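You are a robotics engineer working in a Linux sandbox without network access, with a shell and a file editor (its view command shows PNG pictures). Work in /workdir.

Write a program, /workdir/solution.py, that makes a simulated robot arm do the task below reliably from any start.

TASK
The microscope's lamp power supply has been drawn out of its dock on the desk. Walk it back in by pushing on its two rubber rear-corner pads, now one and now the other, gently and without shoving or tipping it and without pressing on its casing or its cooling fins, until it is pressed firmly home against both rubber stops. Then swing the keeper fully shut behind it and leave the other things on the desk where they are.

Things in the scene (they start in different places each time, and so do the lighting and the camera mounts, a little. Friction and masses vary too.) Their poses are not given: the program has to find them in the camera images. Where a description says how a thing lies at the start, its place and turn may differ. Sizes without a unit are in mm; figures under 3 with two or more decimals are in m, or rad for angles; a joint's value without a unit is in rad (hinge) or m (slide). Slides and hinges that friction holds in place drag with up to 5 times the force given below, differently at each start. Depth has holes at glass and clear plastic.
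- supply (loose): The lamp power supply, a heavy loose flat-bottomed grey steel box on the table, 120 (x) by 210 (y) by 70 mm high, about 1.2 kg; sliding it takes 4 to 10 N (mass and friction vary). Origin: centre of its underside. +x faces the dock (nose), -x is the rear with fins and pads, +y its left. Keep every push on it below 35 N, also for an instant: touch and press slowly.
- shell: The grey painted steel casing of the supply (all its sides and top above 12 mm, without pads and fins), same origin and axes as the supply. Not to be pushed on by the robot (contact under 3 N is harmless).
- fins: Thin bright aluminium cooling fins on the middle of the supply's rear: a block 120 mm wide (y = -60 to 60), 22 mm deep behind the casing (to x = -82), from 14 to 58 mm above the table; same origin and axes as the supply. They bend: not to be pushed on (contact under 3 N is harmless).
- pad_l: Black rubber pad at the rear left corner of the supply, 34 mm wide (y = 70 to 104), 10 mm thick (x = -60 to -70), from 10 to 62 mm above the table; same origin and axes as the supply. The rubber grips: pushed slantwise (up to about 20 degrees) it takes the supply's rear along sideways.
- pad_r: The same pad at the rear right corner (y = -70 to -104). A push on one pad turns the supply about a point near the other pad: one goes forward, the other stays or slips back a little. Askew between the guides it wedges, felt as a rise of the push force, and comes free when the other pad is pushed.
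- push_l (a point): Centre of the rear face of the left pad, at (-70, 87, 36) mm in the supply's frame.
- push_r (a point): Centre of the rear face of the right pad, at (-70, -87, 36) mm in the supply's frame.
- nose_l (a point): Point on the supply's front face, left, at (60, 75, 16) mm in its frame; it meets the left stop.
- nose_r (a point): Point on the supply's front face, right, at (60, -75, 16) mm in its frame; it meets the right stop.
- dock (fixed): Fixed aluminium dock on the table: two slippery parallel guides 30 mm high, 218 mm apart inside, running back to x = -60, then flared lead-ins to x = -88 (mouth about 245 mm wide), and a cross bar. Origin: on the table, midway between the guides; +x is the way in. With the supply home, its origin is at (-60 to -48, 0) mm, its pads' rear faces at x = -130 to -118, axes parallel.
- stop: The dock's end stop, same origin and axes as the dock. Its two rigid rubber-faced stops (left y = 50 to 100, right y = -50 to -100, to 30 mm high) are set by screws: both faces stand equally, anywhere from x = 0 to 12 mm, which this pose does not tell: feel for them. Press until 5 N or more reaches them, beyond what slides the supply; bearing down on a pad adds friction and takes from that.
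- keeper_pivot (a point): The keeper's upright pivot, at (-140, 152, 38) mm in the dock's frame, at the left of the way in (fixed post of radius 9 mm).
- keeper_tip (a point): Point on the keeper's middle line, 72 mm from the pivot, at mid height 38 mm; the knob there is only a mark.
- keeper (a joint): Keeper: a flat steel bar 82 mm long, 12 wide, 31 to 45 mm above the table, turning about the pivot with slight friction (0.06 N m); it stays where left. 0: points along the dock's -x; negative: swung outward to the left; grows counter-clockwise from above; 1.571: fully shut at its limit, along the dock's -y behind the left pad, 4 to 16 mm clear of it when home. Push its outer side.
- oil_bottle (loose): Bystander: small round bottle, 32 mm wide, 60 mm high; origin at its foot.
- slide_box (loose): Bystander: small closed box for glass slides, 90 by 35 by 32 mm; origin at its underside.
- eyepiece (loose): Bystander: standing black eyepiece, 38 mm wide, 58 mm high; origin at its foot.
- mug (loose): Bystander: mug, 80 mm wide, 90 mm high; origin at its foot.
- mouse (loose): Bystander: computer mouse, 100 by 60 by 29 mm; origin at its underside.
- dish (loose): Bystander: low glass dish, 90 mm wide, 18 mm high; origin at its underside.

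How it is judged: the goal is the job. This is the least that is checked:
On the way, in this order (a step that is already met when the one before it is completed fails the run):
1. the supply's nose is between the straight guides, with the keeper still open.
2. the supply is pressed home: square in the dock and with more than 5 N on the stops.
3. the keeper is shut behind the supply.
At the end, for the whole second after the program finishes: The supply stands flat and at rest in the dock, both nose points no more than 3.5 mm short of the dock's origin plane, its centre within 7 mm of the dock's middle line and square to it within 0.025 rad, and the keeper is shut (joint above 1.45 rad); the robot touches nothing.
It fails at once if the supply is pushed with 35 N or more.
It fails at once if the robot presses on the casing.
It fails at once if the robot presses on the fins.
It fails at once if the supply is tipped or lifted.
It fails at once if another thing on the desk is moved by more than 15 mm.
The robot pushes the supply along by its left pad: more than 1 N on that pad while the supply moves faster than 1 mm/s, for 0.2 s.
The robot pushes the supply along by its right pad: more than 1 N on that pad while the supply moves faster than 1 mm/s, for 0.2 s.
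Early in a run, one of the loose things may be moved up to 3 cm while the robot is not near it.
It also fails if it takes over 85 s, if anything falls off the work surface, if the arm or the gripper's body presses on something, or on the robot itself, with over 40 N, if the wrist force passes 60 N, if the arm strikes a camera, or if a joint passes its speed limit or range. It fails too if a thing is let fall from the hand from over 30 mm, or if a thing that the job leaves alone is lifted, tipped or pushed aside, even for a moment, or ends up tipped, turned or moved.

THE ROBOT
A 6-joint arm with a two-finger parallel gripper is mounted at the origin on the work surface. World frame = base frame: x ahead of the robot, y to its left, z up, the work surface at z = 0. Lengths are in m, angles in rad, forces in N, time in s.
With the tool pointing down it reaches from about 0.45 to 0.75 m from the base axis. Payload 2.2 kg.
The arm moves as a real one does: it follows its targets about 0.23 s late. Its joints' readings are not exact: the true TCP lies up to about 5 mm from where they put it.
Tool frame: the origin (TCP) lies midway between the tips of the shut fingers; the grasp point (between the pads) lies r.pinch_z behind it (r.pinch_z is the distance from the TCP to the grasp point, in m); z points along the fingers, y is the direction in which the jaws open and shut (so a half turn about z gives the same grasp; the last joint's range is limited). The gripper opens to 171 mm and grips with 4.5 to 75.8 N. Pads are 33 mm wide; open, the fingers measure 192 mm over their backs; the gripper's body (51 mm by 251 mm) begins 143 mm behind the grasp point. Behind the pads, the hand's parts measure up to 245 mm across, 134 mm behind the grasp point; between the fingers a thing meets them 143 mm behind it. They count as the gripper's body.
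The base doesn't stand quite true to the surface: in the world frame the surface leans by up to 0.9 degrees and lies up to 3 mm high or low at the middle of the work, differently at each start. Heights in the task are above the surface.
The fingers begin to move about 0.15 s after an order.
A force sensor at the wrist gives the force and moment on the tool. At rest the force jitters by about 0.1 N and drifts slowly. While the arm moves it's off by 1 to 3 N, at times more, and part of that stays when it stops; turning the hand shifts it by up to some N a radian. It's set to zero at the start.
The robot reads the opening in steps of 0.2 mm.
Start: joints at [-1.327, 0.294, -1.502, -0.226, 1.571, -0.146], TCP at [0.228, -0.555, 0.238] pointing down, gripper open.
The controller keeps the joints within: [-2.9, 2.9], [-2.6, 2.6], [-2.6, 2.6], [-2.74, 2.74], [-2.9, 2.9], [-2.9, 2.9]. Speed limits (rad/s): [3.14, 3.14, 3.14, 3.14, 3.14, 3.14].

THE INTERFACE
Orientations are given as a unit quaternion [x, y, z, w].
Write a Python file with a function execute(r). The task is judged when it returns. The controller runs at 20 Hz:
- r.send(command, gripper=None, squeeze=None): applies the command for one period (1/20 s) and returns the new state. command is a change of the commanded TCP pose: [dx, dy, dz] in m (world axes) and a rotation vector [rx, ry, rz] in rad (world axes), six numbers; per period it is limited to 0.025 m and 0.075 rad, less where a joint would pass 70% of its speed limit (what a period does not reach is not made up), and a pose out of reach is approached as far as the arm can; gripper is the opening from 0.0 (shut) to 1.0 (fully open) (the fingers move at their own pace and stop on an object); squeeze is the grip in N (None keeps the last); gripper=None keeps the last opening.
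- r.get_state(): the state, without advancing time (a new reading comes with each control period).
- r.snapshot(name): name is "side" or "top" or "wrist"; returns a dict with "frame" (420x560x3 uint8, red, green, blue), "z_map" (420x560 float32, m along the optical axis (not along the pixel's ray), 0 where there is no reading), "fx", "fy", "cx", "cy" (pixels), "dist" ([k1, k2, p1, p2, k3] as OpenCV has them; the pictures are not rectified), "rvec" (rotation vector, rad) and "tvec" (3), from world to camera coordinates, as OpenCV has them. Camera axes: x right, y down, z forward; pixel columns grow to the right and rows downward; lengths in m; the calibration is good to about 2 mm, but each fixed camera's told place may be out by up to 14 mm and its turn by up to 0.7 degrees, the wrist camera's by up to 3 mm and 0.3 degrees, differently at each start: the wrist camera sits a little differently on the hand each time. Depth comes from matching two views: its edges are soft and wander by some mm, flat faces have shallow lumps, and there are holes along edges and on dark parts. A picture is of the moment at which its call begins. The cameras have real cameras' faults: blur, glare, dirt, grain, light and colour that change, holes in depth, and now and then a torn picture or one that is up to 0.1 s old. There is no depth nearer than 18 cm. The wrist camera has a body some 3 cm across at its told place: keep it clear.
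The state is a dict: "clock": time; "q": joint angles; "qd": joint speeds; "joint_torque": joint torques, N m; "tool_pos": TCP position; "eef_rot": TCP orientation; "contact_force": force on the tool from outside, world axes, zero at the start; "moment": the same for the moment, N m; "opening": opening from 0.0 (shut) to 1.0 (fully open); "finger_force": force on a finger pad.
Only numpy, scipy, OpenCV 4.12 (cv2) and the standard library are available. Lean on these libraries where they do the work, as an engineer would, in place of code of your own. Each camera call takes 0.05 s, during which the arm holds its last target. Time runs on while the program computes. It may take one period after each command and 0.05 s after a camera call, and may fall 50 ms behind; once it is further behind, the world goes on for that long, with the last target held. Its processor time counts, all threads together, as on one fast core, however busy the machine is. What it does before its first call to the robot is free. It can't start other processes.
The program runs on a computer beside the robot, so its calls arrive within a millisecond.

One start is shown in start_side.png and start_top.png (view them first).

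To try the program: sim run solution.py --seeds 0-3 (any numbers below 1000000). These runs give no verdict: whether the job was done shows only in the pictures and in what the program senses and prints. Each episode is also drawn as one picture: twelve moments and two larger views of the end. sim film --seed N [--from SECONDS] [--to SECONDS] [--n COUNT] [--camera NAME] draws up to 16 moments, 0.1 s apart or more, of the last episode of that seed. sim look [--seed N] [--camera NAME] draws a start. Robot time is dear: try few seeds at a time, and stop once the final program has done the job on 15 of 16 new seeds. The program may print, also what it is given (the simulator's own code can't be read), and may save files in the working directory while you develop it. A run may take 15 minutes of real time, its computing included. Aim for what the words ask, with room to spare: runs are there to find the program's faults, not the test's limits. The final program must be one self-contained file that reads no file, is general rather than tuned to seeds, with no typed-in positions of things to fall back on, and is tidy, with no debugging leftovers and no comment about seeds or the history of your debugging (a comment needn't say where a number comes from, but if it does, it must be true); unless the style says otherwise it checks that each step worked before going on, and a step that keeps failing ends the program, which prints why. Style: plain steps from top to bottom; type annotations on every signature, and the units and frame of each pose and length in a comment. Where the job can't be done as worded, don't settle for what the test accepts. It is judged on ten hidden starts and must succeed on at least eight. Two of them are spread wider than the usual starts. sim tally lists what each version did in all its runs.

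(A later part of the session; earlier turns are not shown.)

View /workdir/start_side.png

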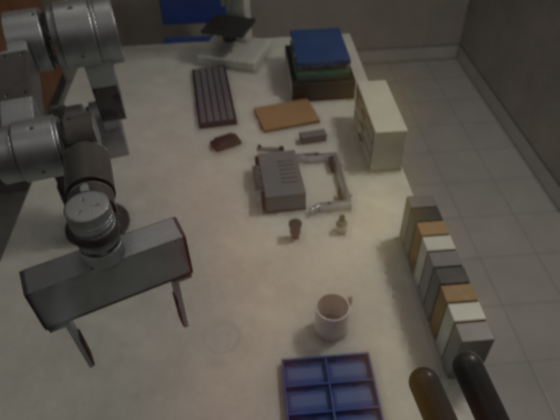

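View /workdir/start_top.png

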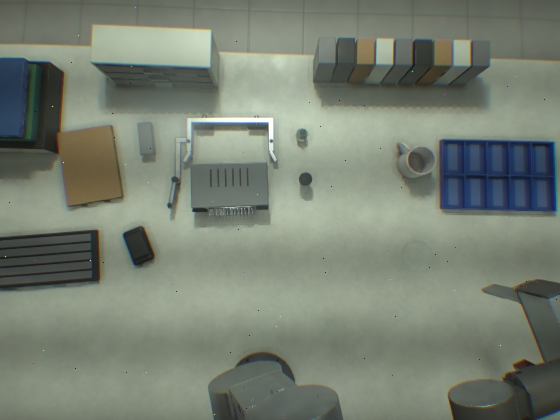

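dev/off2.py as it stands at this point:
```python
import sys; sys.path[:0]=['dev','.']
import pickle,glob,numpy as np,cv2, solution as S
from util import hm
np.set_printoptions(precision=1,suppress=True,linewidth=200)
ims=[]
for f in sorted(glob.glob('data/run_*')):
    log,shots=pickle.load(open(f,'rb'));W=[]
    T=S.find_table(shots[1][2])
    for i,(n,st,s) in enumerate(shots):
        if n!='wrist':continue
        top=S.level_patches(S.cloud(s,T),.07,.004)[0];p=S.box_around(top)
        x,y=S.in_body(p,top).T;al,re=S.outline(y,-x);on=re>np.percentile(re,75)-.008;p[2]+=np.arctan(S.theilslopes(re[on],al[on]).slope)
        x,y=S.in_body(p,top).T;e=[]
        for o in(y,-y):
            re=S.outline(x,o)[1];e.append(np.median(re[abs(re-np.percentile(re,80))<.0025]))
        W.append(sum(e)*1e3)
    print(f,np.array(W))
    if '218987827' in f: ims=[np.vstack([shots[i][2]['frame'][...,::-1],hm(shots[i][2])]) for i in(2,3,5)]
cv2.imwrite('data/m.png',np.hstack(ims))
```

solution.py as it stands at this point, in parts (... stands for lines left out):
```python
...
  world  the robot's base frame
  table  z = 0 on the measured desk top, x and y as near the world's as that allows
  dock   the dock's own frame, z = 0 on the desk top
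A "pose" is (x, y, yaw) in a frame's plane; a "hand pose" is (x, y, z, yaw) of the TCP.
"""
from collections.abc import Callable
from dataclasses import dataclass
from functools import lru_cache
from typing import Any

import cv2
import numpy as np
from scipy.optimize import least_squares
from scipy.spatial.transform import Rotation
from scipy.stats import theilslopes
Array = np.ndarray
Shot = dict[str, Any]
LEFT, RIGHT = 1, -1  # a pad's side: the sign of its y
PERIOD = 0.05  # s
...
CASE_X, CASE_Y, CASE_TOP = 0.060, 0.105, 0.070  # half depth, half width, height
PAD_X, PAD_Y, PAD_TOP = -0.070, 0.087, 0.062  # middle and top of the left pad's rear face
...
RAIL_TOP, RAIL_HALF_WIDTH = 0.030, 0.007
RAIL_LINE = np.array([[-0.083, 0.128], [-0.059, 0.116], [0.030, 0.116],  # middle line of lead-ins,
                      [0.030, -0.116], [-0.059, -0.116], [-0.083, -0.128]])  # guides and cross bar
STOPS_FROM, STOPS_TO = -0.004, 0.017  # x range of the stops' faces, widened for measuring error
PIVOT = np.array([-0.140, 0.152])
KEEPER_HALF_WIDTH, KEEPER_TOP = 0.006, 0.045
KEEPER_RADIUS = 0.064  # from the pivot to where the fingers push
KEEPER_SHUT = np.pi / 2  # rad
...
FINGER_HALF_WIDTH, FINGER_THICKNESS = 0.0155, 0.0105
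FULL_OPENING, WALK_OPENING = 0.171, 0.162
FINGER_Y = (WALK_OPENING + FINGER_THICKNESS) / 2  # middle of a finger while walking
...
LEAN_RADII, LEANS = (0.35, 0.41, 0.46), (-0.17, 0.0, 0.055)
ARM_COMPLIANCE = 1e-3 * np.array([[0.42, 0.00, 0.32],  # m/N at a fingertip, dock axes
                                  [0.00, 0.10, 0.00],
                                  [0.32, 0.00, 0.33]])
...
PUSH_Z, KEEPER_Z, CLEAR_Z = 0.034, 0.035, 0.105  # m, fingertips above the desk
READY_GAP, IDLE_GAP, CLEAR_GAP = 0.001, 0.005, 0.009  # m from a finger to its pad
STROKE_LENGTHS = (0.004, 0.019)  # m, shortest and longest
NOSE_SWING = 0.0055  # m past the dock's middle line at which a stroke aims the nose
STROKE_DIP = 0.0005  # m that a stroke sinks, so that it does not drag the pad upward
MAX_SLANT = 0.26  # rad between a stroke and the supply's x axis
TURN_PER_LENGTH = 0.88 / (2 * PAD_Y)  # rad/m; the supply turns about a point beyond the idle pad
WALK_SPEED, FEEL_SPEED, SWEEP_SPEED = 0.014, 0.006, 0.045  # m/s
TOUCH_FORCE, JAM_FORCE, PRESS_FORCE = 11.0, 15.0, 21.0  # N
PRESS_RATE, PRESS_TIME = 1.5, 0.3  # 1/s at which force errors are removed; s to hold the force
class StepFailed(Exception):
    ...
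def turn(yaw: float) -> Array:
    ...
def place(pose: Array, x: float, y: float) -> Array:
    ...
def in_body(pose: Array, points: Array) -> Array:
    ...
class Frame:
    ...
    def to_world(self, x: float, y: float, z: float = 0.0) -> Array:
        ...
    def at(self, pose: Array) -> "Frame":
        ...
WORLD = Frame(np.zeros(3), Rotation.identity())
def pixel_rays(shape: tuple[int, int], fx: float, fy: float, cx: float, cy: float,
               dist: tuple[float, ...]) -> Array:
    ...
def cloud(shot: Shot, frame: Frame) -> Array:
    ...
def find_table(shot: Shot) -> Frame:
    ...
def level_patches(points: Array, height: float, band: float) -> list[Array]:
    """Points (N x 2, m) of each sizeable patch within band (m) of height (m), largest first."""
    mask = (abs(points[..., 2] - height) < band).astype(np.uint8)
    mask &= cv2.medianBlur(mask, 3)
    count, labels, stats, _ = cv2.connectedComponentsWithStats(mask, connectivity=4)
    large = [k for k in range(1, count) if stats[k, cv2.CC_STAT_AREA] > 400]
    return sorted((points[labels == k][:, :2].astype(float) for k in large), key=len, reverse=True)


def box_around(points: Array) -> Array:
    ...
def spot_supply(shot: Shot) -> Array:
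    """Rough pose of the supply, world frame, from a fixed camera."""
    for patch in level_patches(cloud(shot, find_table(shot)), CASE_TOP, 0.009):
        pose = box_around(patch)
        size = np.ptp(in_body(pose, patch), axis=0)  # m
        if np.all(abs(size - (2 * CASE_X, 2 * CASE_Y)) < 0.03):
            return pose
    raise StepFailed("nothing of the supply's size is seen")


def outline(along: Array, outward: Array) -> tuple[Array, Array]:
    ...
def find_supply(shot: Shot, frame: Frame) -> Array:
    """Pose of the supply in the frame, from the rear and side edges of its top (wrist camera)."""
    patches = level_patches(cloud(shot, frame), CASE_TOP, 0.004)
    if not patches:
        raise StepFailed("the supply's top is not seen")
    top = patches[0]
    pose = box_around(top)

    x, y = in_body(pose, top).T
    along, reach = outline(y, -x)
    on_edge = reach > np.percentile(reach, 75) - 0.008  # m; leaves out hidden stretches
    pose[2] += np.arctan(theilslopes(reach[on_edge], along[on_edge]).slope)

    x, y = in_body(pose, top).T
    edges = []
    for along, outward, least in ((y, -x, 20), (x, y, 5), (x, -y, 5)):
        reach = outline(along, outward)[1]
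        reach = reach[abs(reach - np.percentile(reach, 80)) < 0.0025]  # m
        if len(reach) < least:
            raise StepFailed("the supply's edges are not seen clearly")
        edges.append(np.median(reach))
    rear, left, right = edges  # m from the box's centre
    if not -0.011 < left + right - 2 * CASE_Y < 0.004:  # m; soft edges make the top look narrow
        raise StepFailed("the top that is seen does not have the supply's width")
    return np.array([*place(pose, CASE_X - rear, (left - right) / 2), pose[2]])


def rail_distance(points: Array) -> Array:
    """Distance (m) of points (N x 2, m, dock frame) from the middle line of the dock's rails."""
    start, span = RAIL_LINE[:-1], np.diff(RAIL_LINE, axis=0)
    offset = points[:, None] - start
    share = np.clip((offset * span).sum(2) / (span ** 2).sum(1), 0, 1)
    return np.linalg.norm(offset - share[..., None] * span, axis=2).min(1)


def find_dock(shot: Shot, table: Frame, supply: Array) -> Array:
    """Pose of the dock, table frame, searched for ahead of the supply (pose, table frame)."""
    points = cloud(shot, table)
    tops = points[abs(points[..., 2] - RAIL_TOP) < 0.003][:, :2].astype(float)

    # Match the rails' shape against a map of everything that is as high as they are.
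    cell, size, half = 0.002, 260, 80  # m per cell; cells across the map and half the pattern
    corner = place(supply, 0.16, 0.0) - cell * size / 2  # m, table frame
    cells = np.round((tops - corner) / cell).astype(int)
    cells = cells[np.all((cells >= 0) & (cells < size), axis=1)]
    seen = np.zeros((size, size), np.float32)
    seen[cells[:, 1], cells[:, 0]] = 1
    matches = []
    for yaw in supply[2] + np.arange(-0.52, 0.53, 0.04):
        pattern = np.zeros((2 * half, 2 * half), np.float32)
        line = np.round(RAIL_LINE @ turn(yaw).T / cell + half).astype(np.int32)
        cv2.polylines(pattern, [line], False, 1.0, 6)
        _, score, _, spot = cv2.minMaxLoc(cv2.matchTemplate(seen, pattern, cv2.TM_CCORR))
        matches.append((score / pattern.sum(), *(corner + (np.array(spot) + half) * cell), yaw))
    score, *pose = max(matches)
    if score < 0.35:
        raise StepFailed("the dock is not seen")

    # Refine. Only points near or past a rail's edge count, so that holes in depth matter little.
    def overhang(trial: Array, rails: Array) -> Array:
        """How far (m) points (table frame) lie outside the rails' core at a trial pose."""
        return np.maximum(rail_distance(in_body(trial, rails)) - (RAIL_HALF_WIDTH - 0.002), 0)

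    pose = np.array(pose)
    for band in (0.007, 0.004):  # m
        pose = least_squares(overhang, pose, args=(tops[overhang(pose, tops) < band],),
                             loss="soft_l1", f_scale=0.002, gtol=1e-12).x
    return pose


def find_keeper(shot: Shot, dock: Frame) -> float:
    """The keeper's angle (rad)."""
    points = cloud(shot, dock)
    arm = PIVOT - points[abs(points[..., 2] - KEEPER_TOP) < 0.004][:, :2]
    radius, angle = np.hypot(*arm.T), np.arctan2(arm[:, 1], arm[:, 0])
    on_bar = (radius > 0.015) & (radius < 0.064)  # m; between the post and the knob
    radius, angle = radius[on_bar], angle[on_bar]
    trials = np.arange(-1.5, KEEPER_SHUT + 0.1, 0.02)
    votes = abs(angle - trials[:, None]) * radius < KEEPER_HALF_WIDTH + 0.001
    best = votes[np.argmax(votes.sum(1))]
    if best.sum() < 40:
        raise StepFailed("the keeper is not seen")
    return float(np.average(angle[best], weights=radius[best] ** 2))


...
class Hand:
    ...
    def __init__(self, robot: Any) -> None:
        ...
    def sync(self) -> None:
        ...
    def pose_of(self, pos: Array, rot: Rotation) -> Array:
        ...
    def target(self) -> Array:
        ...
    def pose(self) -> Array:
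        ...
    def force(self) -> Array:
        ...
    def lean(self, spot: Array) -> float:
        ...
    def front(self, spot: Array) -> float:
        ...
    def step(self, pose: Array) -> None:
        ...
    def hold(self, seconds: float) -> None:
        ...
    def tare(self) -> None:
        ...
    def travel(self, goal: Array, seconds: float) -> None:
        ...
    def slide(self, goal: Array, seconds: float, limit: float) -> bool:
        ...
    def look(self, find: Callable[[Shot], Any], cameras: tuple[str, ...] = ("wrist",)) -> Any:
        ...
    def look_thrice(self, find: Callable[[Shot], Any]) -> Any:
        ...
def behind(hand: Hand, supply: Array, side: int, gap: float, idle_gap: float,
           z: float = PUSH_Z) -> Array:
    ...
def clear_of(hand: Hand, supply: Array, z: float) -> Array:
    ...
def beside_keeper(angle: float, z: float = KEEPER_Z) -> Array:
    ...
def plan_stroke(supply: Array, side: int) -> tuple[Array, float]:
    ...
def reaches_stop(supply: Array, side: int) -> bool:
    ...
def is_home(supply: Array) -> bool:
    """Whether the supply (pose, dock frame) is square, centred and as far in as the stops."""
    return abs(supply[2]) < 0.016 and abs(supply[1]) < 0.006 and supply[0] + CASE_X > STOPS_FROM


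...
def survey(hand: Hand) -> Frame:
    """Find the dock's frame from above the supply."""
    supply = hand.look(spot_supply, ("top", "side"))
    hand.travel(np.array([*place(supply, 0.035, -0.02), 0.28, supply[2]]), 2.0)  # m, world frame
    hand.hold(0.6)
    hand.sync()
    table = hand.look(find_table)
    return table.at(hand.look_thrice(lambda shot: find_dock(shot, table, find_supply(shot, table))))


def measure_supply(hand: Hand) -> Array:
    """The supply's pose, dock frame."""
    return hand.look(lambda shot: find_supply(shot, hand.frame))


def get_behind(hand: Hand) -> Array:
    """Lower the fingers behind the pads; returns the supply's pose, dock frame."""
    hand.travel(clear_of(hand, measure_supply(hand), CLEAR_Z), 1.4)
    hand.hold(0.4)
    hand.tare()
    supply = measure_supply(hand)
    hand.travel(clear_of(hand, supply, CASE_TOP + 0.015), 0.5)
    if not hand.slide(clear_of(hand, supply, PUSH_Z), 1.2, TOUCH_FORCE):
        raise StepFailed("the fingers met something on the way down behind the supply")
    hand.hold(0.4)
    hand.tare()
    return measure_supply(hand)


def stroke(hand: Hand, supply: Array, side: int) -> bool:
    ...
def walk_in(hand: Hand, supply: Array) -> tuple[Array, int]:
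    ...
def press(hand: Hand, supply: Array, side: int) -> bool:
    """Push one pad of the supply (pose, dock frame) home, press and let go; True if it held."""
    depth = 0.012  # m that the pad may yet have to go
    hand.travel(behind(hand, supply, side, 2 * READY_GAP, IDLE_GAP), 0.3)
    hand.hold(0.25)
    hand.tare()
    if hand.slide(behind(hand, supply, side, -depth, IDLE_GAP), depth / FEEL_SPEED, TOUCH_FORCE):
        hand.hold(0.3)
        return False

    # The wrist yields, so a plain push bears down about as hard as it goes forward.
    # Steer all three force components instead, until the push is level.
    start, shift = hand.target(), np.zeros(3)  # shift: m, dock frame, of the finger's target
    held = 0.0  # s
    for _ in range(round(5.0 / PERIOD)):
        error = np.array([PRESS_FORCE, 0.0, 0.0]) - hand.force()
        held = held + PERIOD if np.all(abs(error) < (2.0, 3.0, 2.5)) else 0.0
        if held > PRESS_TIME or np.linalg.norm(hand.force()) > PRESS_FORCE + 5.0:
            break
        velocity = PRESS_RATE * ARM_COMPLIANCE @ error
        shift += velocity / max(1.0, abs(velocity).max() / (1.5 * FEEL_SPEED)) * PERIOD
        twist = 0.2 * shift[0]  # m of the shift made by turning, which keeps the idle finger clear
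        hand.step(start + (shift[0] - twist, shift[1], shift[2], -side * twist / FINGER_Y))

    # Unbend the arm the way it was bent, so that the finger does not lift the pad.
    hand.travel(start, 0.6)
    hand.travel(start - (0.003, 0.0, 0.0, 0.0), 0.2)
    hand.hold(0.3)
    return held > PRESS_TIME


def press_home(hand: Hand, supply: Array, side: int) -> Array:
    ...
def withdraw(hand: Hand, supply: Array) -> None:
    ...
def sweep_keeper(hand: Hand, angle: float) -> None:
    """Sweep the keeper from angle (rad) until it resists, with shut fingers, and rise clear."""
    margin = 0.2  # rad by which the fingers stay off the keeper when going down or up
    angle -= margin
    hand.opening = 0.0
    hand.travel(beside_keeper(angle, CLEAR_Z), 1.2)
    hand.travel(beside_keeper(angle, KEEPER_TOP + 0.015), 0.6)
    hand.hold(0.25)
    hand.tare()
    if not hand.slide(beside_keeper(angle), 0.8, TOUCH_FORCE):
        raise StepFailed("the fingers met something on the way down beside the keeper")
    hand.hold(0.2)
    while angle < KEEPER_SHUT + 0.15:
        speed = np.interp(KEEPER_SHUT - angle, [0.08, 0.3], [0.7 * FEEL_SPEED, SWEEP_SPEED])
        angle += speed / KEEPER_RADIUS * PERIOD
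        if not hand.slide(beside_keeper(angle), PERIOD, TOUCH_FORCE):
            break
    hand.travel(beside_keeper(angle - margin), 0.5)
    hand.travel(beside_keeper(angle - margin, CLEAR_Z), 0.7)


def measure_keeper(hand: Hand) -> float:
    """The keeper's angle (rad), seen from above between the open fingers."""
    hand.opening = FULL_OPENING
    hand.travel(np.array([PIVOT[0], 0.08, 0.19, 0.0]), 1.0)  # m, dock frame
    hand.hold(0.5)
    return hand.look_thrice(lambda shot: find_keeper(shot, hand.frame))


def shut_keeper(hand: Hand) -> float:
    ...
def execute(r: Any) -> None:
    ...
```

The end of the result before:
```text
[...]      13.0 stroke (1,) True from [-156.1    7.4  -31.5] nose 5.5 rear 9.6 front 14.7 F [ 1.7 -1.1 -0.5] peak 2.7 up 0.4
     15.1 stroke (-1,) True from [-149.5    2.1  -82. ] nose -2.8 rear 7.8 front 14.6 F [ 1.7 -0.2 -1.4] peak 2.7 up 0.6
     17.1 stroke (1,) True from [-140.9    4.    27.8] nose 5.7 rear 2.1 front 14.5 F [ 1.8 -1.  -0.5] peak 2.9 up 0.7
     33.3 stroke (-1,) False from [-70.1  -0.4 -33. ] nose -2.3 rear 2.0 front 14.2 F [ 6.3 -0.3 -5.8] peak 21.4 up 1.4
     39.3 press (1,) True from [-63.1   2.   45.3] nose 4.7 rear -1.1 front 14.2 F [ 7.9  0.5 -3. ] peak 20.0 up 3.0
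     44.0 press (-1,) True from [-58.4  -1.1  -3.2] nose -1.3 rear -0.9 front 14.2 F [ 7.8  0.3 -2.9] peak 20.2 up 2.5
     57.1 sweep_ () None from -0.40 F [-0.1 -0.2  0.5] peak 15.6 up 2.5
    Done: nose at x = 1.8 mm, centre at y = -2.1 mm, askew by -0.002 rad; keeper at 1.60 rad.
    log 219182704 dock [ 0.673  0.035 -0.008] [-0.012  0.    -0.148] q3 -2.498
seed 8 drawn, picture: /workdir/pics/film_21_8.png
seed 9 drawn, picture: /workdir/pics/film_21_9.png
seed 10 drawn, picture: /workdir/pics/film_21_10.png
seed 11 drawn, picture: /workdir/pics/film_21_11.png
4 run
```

```bash
cd /workdir; python3 - <<'E'
s=open('solution.py').read()
def rep(a,b):
    global s
    assert s.count(a)==1,a
    s=s.replace(a,b)
rep("from functools import lru_cache","from functools import lru_cache, partial")
rep("hand.look(lambda shot: find_supply(shot, hand.frame))","hand.look(partial(find_supply, frame=hand.frame))")
rep("hand.look_thrice(lambda shot: find_keeper(shot, hand.frame))","hand.look_thrice(partial(find_keeper, dock=hand.frame))")
rep("hand.look_thrice(lambda shot: find_dock(shot, table, find_supply(shot, table)))","hand.look_thrice(partial(find_dock, table=table))")
rep('''def find_dock(shot: Shot, table: Frame, supply: Array) -> Array:
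    """Pose of the dock, table frame, searched for ahead of the supply (pose, table frame)."""
''','''def find_dock(shot: Shot, table: Frame) -> Array:
    """Pose of the dock, table frame, searched for ahead of the supply."""
    supply = find_supply(shot, table)
''')
rep('''    large = [k for k in range(1, count) if stats[k, cv2.CC_STAT_AREA] > 400]
''','''    large = [k for k in range(1, count) if stats[k, cv2.CC_STAT_AREA] > 400]  # pixels
''')
rep('''    depth = 0.012  # m that the pad may yet have to go
    hand.travel(behind(hand, supply, side, 2 * READY_GAP, IDLE_GAP), 0.3)
''','''    gap, reach = 2 * READY_GAP, 0.018  # m behind the pad at first; m that the finger may go
    hand.travel(behind(hand, supply, side, gap, IDLE_GAP), 0.3)
''')
rep('''    if hand.slide(behind(hand, supply, side, -depth, IDLE_GAP), depth / FEEL_SPEED, TOUCH_FORCE):
''','''    end = behind(hand, supply, side, gap - reach, IDLE_GAP)
    if hand.slide(end, reach / FEEL_SPEED, TOUCH_FORCE):
''')
rep("CASE_TOP, 0.009):","CASE_TOP, 0.009):  # m")
rep("CASE_TOP, 0.004)\n","CASE_TOP, 0.004)  # m\n")
rep("< 0.003][:, :2].astype(float)","< 0.003][:, :2].astype(float)  # m, table frame")
rep("< 0.004][:, :2]\n","< 0.004][:, :2]  # m, dock frame\n")
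rep("hand.travel(clear_of(hand, supply, CASE_TOP + 0.015), 0.5)","hand.travel(clear_of(hand, supply, CASE_TOP + 0.015), 0.5)  # m; still above the casing")
rep("hand.travel(beside_keeper(angle, KEEPER_TOP + 0.015), 0.6)","hand.travel(beside_keeper(angle, KEEPER_TOP + 0.015), 0.6)  # m; still above the bar")
rep("hand.travel(start - (0.003, 0.0, 0.0, 0.0), 0.2)","hand.travel(start - (0.003, 0.0, 0.0, 0.0), 0.2)  # m, dock frame; off the pad")
rep("np.all(abs(error) < (2.0, 3.0, 2.5)) else 0.0","np.all(abs(error) < (2.0, 3.0, 2.5)) else 0.0  # N")
rep("while angle < KEEPER_SHUT + 0.15:","while angle < KEEPER_SHUT + 0.15:  # rad; slowing down before the limit, which is felt")
rep('''    return abs(supply[2]) < 0.016 and abs(supply[1]) < 0.006 and supply[0] + CASE_X > STOPS_FROM
''','''    square, centred = abs(supply[2]) < 0.016, abs(supply[1]) < 0.006  # rad, m
    return square and centred and supply[0] + CASE_X > STOPS_FROM
''')
open('solution.py','w').write(s)
E
awk 'length>100' solution.py; grep -n lambda solution.py; sed -n '/- planning/,$p' solution.py; sim run solution.py --seeds 100-103
```

```text
# ---------------------------------------------------------------- planning

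def behind(hand: Hand, supply: Array, side: int, gap: float, idle_gap: float,
           z: float = PUSH_Z) -> Array:
    """Hand pose (dock frame) at height z (m), one finger gap (m) behind its pad, one idle_gap."""
    tips = PAD_X - (gap + idle_gap) / 2  # m, supply frame
    centre = place(supply, tips - hand.front(place(supply, tips - FINGER_HALF_WIDTH, 0.0)), 0.0)
    return np.array([*centre, z, supply[2] - side * (idle_gap - gap) / (2 * FINGER_Y)])


def clear_of(hand: Hand, supply: Array, z: float) -> Array:
    """Hand pose (dock frame) at height z (m) with both fingers well behind their pads."""
    return behind(hand, supply, LEFT, CLEAR_GAP, CLEAR_GAP, z)


def beside_keeper(angle: float, z: float = KEEPER_Z) -> Array:
    """Hand pose (dock frame) at height z (m), the shut fingers on the keeper at angle (rad)."""
    stand_off = (KEEPER_HALF_WIDTH + FINGER_HALF_WIDTH * abs(np.sin(angle))
                 + FINGER_THICKNESS * abs(np.cos(angle)))  # m
    return np.array([*place(np.array([*PIVOT, angle]), -KEEPER_RADIUS, stand_off), z, 0.0])


def plan_stroke(supply: Array, side: int) -> tuple[Array, float]:
    """The supply's pose (dock frame) after the next stroke on a pad, and that stroke's length (m).

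    The stroke's slant brings the rear to the dock's middle line. Its length swings the nose
    across that line: between the guides, until it has run a few mm along the far one.
    """
    rear, nose = place(supply, PAD_X, 0.0), place(supply, CASE_X, 0.0)
    heading = side * 0.1 - rear[1] / 0.025  # rad, dock frame; leaning outward lessens the swing
    slant = np.clip(heading - supply[2], -MAX_SLANT, MAX_SLANT)
    swing_per_length = (CASE_X - PAD_X) * TURN_PER_LENGTH - side * np.sin(slant + supply[2])
    length = np.clip((side * nose[1] + NOSE_SWING) / max(swing_per_length, 0.2), *STROKE_LENGTHS)

    pad = place(supply, PAD_X + length * np.cos(slant), side * PAD_Y + length * np.sin(slant))
    yaw = supply[2] - side * length * np.cos(slant) * TURN_PER_LENGTH
    return np.array([*(pad - turn(yaw) @ (PAD_X, side * PAD_Y)), yaw]), float(length)


def reaches_stop(supply: Array, side: int) -> bool:
    """Whether that corner of the supply (pose, dock frame) is far enough in to meet a stop."""
    return place(supply, CASE_X, side * CASE_Y)[0] > STOPS_FROM


def is_home(supply: Array) -> bool:
    """Whether the supply (pose, dock frame) is square, centred and as far in as the stops."""
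    square, centred = abs(supply[2]) < 0.016, abs(supply[1]) < 0.006  # rad, m
    return square and centred and supply[0] + CASE_X > STOPS_FROM


# ---------------------------------------------------------------- steps

def survey(hand: Hand) -> Frame:
    """Find the dock's frame from above the supply."""
    supply = hand.look(spot_supply, ("top", "side"))
    hand.travel(np.array([*place(supply, 0.035, -0.02), 0.28, supply[2]]), 2.0)  # m, world frame
    hand.hold(0.6)
    hand.sync()
    table = hand.look(find_table)
    return table.at(hand.look_thrice(partial(find_dock, table=table)))


def measure_supply(hand: Hand) -> Array:
    """The supply's pose, dock frame."""
    return hand.look(partial(find_supply, frame=hand.frame))


def get_behind(hand: Hand) -> Array:
    """Lower the fingers behind the pads; returns the supply's pose, dock frame."""
    hand.travel(clear_of(hand, measure_supply(hand), CLEAR_Z), 1.4)
    hand.hold(0.4)
    hand.tare()
    supply = measure_supply(hand)
    hand.travel(clear_of(hand, supply, CASE_TOP + 0.015), 0.5)  # m; still above the casing
    if not hand.slide(clear_of(hand, supply, PUSH_Z), 1.2, TOUCH_FORCE):
        raise StepFailed("the fingers met something on the way down behind the supply")
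    hand.hold(0.4)
    hand.tare()
    return measure_supply(hand)


def stroke(hand: Hand, supply: Array, side: int) -> bool:
    """Push one pad of the supply (pose, dock frame) a step on; False if it was blocked."""
    goal, length = plan_stroke(supply, side)
    off_line = abs(place(supply, CASE_X, 0.0)[1]) > 0.008  # m; the nose may meet a lead-in
    speed = FEEL_SPEED if off_line or reaches_stop(goal, side) else WALK_SPEED
    end = behind(hand, goal, side, 0.0, IDLE_GAP, PUSH_Z - STROKE_DIP)
    hand.travel(behind(hand, supply, side, READY_GAP, IDLE_GAP), 0.3)
    return (hand.slide(end, (length + READY_GAP) / speed, JAM_FORCE)
            and hand.slide(end, 0.35, JAM_FORCE))


def walk_in(hand: Hand, supply: Array) -> tuple[Array, int]:
    """Stroke the pads in turn until a stop is felt; returns the pose (dock frame) and that side."""
    side = LEFT if place(supply, CASE_X, 0.0)[1] > 0 else RIGHT
    stalls = 0
    while stalls < 4:
        free = stroke(hand, supply, side)
        before, supply = supply, measure_supply(hand)
        nose = place(supply, CASE_X, 0.0)
        if not free and reaches_stop(supply, side):
            return supply, side
        if nose[0] > STOPS_TO:
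            raise StepFailed("the supply is past where the stops can be, and none was felt")

        stalls = stalls + 1 if supply[0] - before[0] < 0.0008 else 0  # m gained
        if free and not stalls:
            # The finger rests on its pad, so any gap that is seen between them is an error.
            x, y, _, yaw = hand.pose()
            tip = place(np.array([x, y, yaw]), hand.front(np.array([x, y])), side * FINGER_Y)
            hand.tip_front += 0.5 * (PAD_X - in_body(supply, tip)[0])
        if not free or side * nose[1] < 0.002:  # m; otherwise the nose has further to swing
            side = -side
    raise StepFailed("the supply is stuck: neither pad moves it on")


def press(hand: Hand, supply: Array, side: int) -> bool:
    """Push one pad of the supply (pose, dock frame) home, press and let go; True if it held."""
    gap, reach = 2 * READY_GAP, 0.018  # m behind the pad at first; m that the finger may go
    hand.travel(behind(hand, supply, side, gap, IDLE_GAP), 0.3)
    hand.hold(0.25)
    hand.tare()
    end = behind(hand, supply, side, gap - reach, IDLE_GAP)
    if hand.slide(end, reach / FEEL_SPEED, TOUCH_FORCE):
        hand.hold(0.3)
        return False

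    # The wrist yields, so a plain push bears down about as hard as it goes forward.
    # Steer all three force components instead, until the push is level.
    start, shift = hand.target(), np.zeros(3)  # shift: m, dock frame, of the finger's target
    held = 0.0  # s
    for _ in range(round(5.0 / PERIOD)):
        error = np.array([PRESS_FORCE, 0.0, 0.0]) - hand.force()
        held = held + PERIOD if np.all(abs(error) < (2.0, 3.0, 2.5)) else 0.0  # N
        if held > PRESS_TIME or np.linalg.norm(hand.force()) > PRESS_FORCE + 5.0:
            break
        velocity = PRESS_RATE * ARM_COMPLIANCE @ error
        shift += velocity / max(1.0, abs(velocity).max() / (1.5 * FEEL_SPEED)) * PERIOD
        twist = 0.2 * shift[0]  # m of the shift made by turning, which keeps the idle finger clear
        hand.step(start + (shift[0] - twist, shift[1], shift[2], -side * twist / FINGER_Y))

    # Unbend the arm the way it was bent, so that the finger does not lift the pad.
    hand.travel(start, 0.6)
    hand.travel(start - (0.003, 0.0, 0.0, 0.0), 0.2)  # m, dock frame; off the pad
    hand.hold(0.3)
    return held > PRESS_TIME


def press_home(hand: Hand, supply: Array, side: int) -> Array:
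    """Press the pads in turn, side last pushed, until both held; returns the pose (dock frame)."""
    firm = 0
    for _ in range(5):
        side = -side
        held = press(hand, supply, side)
        supply = measure_supply(hand)
        firm = firm + 1 if held and is_home(supply) else 0
        if firm == 2:
            return supply
    raise StepFailed("the supply does not seat squarely against both stops")


def withdraw(hand: Hand, supply: Array) -> None:
    """Back away from the supply (pose, dock frame) and rise above it."""
    hand.travel(clear_of(hand, supply, PUSH_Z), 0.5)
    hand.hold(0.1)
    hand.travel(clear_of(hand, supply, CLEAR_Z), 0.8)


def sweep_keeper(hand: Hand, angle: float) -> None:
    """Sweep the keeper from angle (rad) until it resists, with shut fingers, and rise clear."""
    margin = 0.2  # rad by which the fingers stay off the keeper when going down or up
    angle -= margin
    hand.opening = 0.0
    hand.travel(beside_keeper(angle, CLEAR_Z), 1.2)
    hand.travel(beside_keeper(angle, KEEPER_TOP + 0.015), 0.6)  # m; still above the bar
    hand.hold(0.25)
    hand.tare()
    if not hand.slide(beside_keeper(angle), 0.8, TOUCH_FORCE):
        raise StepFailed("the fingers met something on the way down beside the keeper")
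    hand.hold(0.2)
    while angle < KEEPER_SHUT + 0.15:  # rad; slowing down before the limit, which is felt
        speed = np.interp(KEEPER_SHUT - angle, [0.08, 0.3], [0.7 * FEEL_SPEED, SWEEP_SPEED])
        angle += speed / KEEPER_RADIUS * PERIOD
        if not hand.slide(beside_keeper(angle), PERIOD, TOUCH_FORCE):
            break
    hand.travel(beside_keeper(angle - margin), 0.5)
    hand.travel(beside_keeper(angle - margin, CLEAR_Z), 0.7)


def measure_keeper(hand: Hand) -> float:
    """The keeper's angle (rad), seen from above between the open fingers."""
    hand.opening = FULL_OPENING
    hand.travel(np.array([PIVOT[0], 0.08, 0.19, 0.0]), 1.0)  # m, dock frame
    hand.hold(0.5)
    return hand.look_thrice(partial(find_keeper, dock=hand.frame))


def shut_keeper(hand: Hand) -> float:
    """Sweep the keeper until it is seen to be shut; returns its angle (rad)."""
    angle = measure_keeper(hand)
    for _ in range(2):
        sweep_keeper(hand, angle)
        angle = measure_keeper(hand)
        if angle > KEEPER_SHUT - 0.05:
            return angle
    raise StepFailed(f"the keeper stays at {angle:.2f} rad")


def execute(r: Any) -> None:
    """Dock the supply and shut the keeper."""
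    hand = Hand(r)
    try:
        hand.frame = survey(hand)  # from here on the hand works in the dock frame
        supply = get_behind(hand)
        supply, side = walk_in(hand, supply)
        supply = press_home(hand, supply, side)
        withdraw(hand, supply)
        keeper = shut_keeper(hand)
        supply = measure_supply(hand)
        if not is_home(supply):
            raise StepFailed("the supply is no longer home")
    except StepFailed as failure:
        hand.travel(hand.target() - (CLEAR_GAP, 0.0, 0.0, 0.0), 0.5)
        print(f"Stopped: {failure}.")
        return
    print(f"Done: nose at x = {1e3 * (supply[0] + CASE_X):.1f} mm, centre at y = "
          f"{1e3 * supply[1]:.1f} mm, askew by {supply[2]:.3f} rad; keeper at {keeper:.2f} rad.")
seed 100: ran (56.92 s, 0.22 s of it while the program computed)
  peaks (forces smoothed over 0.04 s; joint_speed as a share of its limit): {'wrist_N': 20.7, 'joint_speed': 0.27}
  printed:
    Done: nose at x = 1.4 mm, centre at y = -0.3 mm, askew by 0.001 rad; keeper at 1.58 rad.
seed 101: ran (62.55 s, 0.2 s of it while the program computed)
  peaks (forces smoothed over 0.04 s; joint_speed as a share of its limit): {'wrist_N': 21.86, 'joint_speed': 0.28}
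  printed:
    Done: nose at x = 10.4 mm, centre at y = -0.6 mm, askew by -0.001 rad; keeper at 1.60 rad.
seed 102: ran (58.23 s, 0.18 s of it while the program computed)
  peaks (forces smoothed over 0.04 s; joint_speed as a share of its limit): {'wrist_N': 20.21, 'joint_speed': 0.28}
  printed:
    Done: nose at x = 5.8 mm, centre at y = -1.7 mm, askew by -0.001 rad; keeper at 1.59 rad.
seed 103: ran (56.04 s, 0.19 s of it while the program computed)
  peaks (forces smoothed over 0.04 s; joint_speed as a share of its limit): {'wrist_N': 21.53, 'joint_speed': 0.28}
  printed:
    Done: nose at x = -0.2 mm, centre at y = -0.2 mm, askew by -0.005 rad; keeper at 1.59 rad.
seed 100 drawn, picture: /workdir/pics/film_25_100.png
seed 101 drawn, picture: /workdir/pics/film_25_101.png
seed 102 drawn, picture: /workdir/pics/film_25_102.png
seed 103 drawn, picture: /workdir/pics/film_25_103.png
4 run
```

```bash
cd /workdir; sim run solution.py --seeds 104-109 | grep -v drawn; sim film --seed 101 --from 8 --to 60 --n 16 --camera wrist
```

```text
seed 104: ran (62.47 s, 0.27 s of it while the program computed)
  peaks (forces smoothed over 0.04 s; joint_speed as a share of its limit): {'wrist_N': 22.02, 'joint_speed': 0.26}
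  printed:
    Done: nose at x = 10.3 mm, centre at y = -0.6 mm, askew by -0.002 rad; keeper at 1.60 rad.
seed 105: ran (60.31 s, 0.21 s of it while the program computed)
  peaks (forces smoothed over 0.04 s; joint_speed as a share of its limit): {'wrist_N': 21.45, 'joint_speed': 0.28}
  printed:
    Done: nose at x = 7.9 mm, centre at y = -2.0 mm, askew by -0.001 rad; keeper at 1.60 rad.
seed 106: ran (56.54 s, 0.24 s of it while the program computed)
  peaks (forces smoothed over 0.04 s; joint_speed as a share of its limit): {'wrist_N': 22.11, 'joint_speed': 0.29}
  printed:
    Done: nose at x = 1.3 mm, centre at y = -1.5 mm, askew by -0.000 rad; keeper at 1.57 rad.
seed 107: ran (59.97 s, 0.22 s of it while the program computed)
  peaks (forces smoothed over 0.04 s; joint_speed as a share of its limit): {'wrist_N': 20.62, 'joint_speed': 0.28}
  printed:
    Done: nose at x = 5.9 mm, centre at y = 0.3 mm, askew by -0.001 rad; keeper at 1.58 rad.
seed 108: ran (60.22 s, 0.22 s of it while the program computed)
  peaks (forces smoothed over 0.04 s; joint_speed as a share of its limit): {'wrist_N': 22.16, 'joint_speed': 0.28}
  printed:
    Done: nose at x = 3.2 mm, centre at y = 1.7 mm, askew by 0.000 rad; keeper at 1.57 rad.
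seed 109: ran (58.67 s, 0.22 s of it while the program computed)
  peaks (forces smoothed over 0.04 s; joint_speed as a share of its limit): {'wrist_N': 21.36, 'joint_speed': 0.29}
  printed:
    Done: nose at x = 8.4 mm, centre at y = -1.2 mm, askew by 0.006 rad; keeper at 1.55 rad.
6 run
picture: /workdir/pics/part_0_101.png
```

View /workdir/pics/part_0_101.png

```bash
cd /workdir; sim run solution.py --seeds 110-115 | grep -v drawn; python3 - <<'E'
import cv2,glob,numpy as np
ims=[]
for s in range(100,116):
    im=cv2.imread(glob.glob(f'pics/film_*_{s}.png')[0])[675:,:600];im=cv2.resize(im,(480,360));cv2.putText(im,str(s),(400,25),0,.8,(0,0,255),2);ims.append(im)
cv2.imwrite('data/m.png',np.vstack([np.hstack(ims[i:i+4]) for i in range(0,16,4)]))
E
sim tally
```

View /workdir/data/m.png

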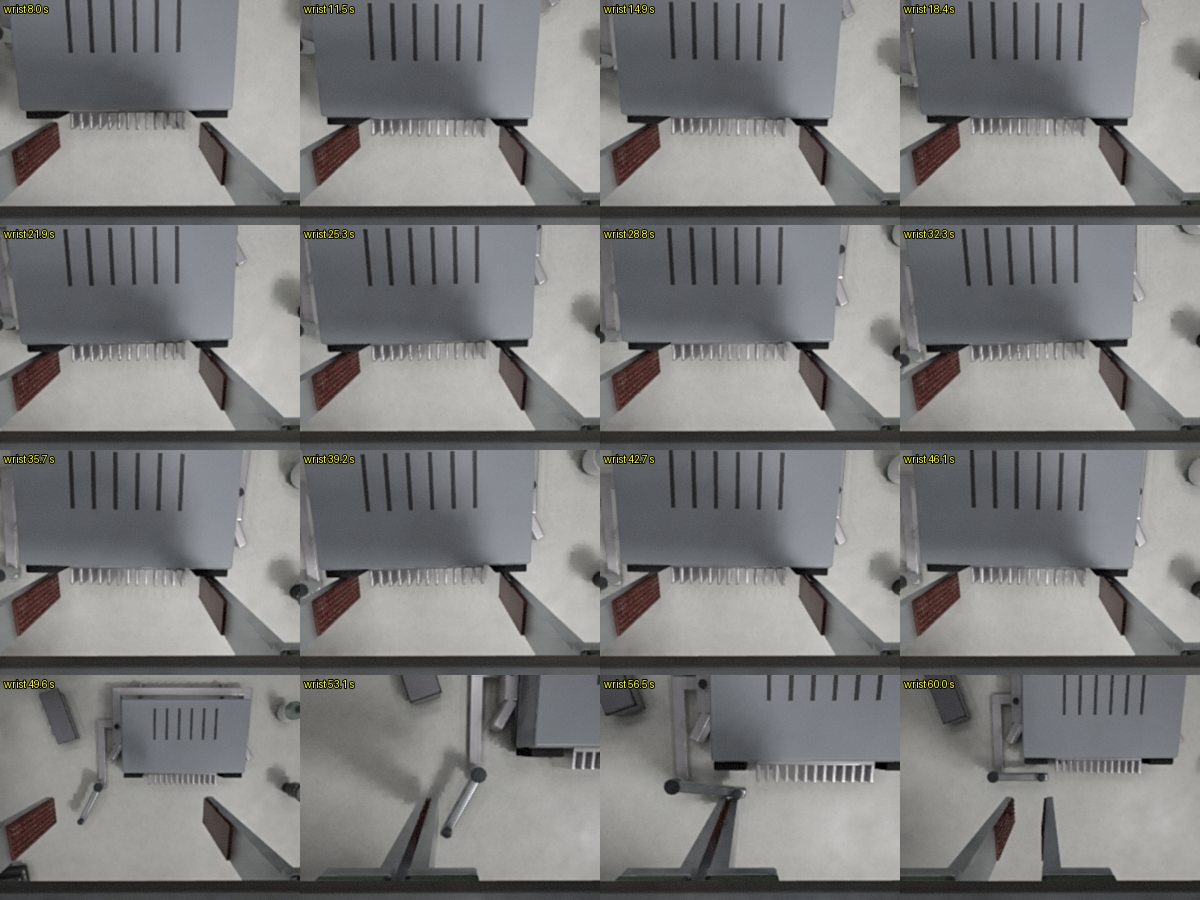

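```text
seed 110: ran (65.52 s, 0.22 s of it while the program computed)
  peaks (forces smoothed over 0.04 s; joint_speed as a share of its limit): {'wrist_N': 21.45, 'joint_speed': 0.26}
  printed:
    Done: nose at x = 11.5 mm, centre at y = -0.3 mm, askew by -0.001 rad; keeper at 1.59 rad.
seed 111: ran (57.37 s, 0.22 s of it while the program computed)
  peaks (forces smoothed over 0.04 s; joint_speed as a share of its limit): {'wrist_N': 22.08, 'joint_speed': 0.28}
  printed:
    Done: nose at x = 5.8 mm, centre at y = -0.6 mm, askew by -0.003 rad; keeper at 1.59 rad.
seed 112: ran (62.24 s, 0.19 s of it while the program computed)
  peaks (forces smoothed over 0.04 s; joint_speed as a share of its limit): {'wrist_N': 20.74, 'joint_speed': 0.28}
  printed:
    Done: nose at x = 6.8 mm, centre at y = 0.3 mm, askew by -0.002 rad; keeper at 1.60 rad.
seed 113: ran (60.8 s, 0.25 s of it while the program computed)
  peaks (forces smoothed over 0.04 s; joint_speed as a share of its limit): {'wrist_N': 20.5, 'joint_speed': 0.28}
  printed:
    Done: nose at x = 11.4 mm, centre at y = -2.4 mm, askew by -0.001 rad; keeper at 1.59 rad.
seed 114: ran (58.76 s, 0.21 s of it while the program computed)
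  peaks (forces smoothed over 0.04 s; joint_speed as a share of its limit): {'wrist_N': 22.17, 'joint_speed': 0.27}
  printed:
    Done: nose at x = 10.4 mm, centre at y = -0.5 mm, askew by -0.002 rad; keeper at 1.60 rad.
seed 115: ran (63.85 s, 0.25 s of it while the program computed)
  peaks (forces smoothed over 0.04 s; joint_speed as a share of its limit): {'wrist_N': 21.15, 'joint_speed': 0.27}
  printed:
    Done: nose at x = 9.7 mm, centre at y = -0.8 mm, askew by -0.002 rad; keeper at 1.57 rad.
6 run
version 1, dev/probe0.py: 1 runs, on seeds 0; peak wrist force 0 N, highest fall 0 mm, largest shift of a thing to be left alone 0 mm
version 2, dev/probe1.py: 3 runs, on seeds 0-2; peak wrist force 1 N, highest fall 0 mm, largest shift of a thing to be left alone 0 mm
version 3, dev/logged.py: 1 runs, on seeds 0; peak wrist force 27 N, highest fall 0 mm, largest shift of a thing to be left alone 0 mm
version 4, dev/logged.py: 1 runs, on seeds 1; peak wrist force 27 N, highest fall 0 mm, largest shift of a thing to be left alone 0 mm
version 5, dev/logged.py: 1 runs, on seeds 2; peak wrist force 32 N, highest fall 0 mm, largest shift of a thing to be left alone 0 mm
version 6, dev/logged.py: 1 runs, on seeds 3; peak wrist force 22 N, highest fall 0 mm, largest shift of a thing to be left alone 0 mm
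version 7, dev/fric.py: 3 runs, on seeds 2-4; peak wrist force 5 N, highest fall 0 mm, largest shift of a thing to be left alone 0 mm
version 8, dev/logged.py: 4 runs, on seeds 4-7; peak wrist force 22 N, highest fall 0 mm, largest shift of a thing to be left alone 0 mm
version 9, dev/s1.py: 1 runs, on seeds 3; peak wrist force 22 N, highest fall 0 mm, largest shift of a thing to be left alone 0 mm
version 10, dev/s2.py: 1 runs, on seeds 7; peak wrist force 20 N, highest fall 0 mm, largest shift of a thing to be left alone 0 mm
version 11, dev/logged.py: 4 runs, on seeds 8-11; peak wrist force 23 N, highest fall 0 mm, largest shift of a thing to be left alone 0 mm
version 12, solution.py as it stands: 16 runs, on seeds 100-115; peak wrist force 22 N, highest fall 0 mm, largest shift of a thing to be left alone 0 mm
```

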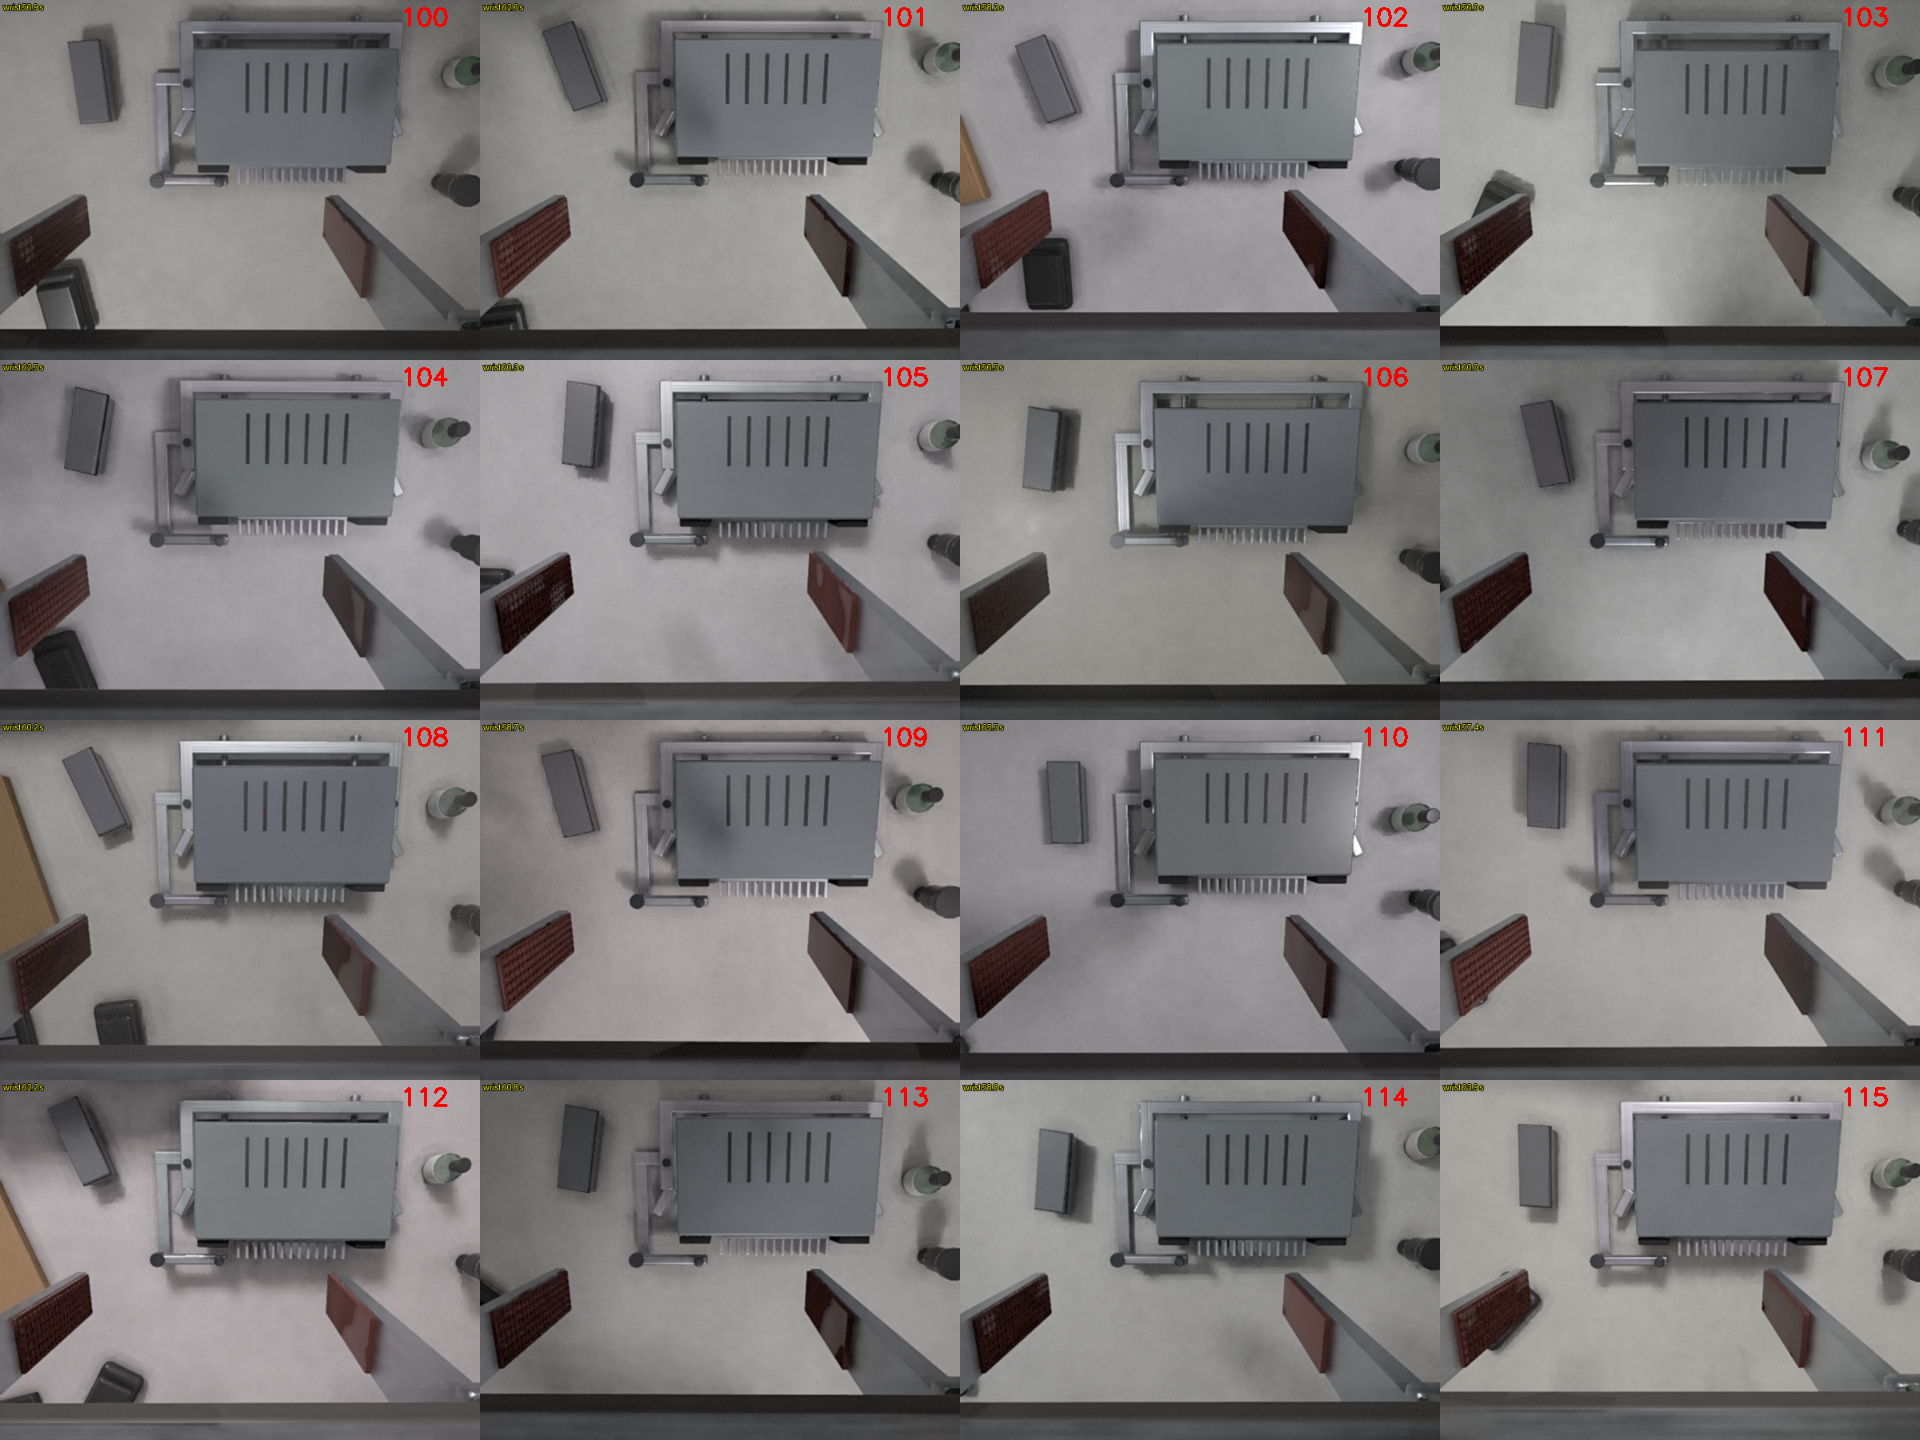

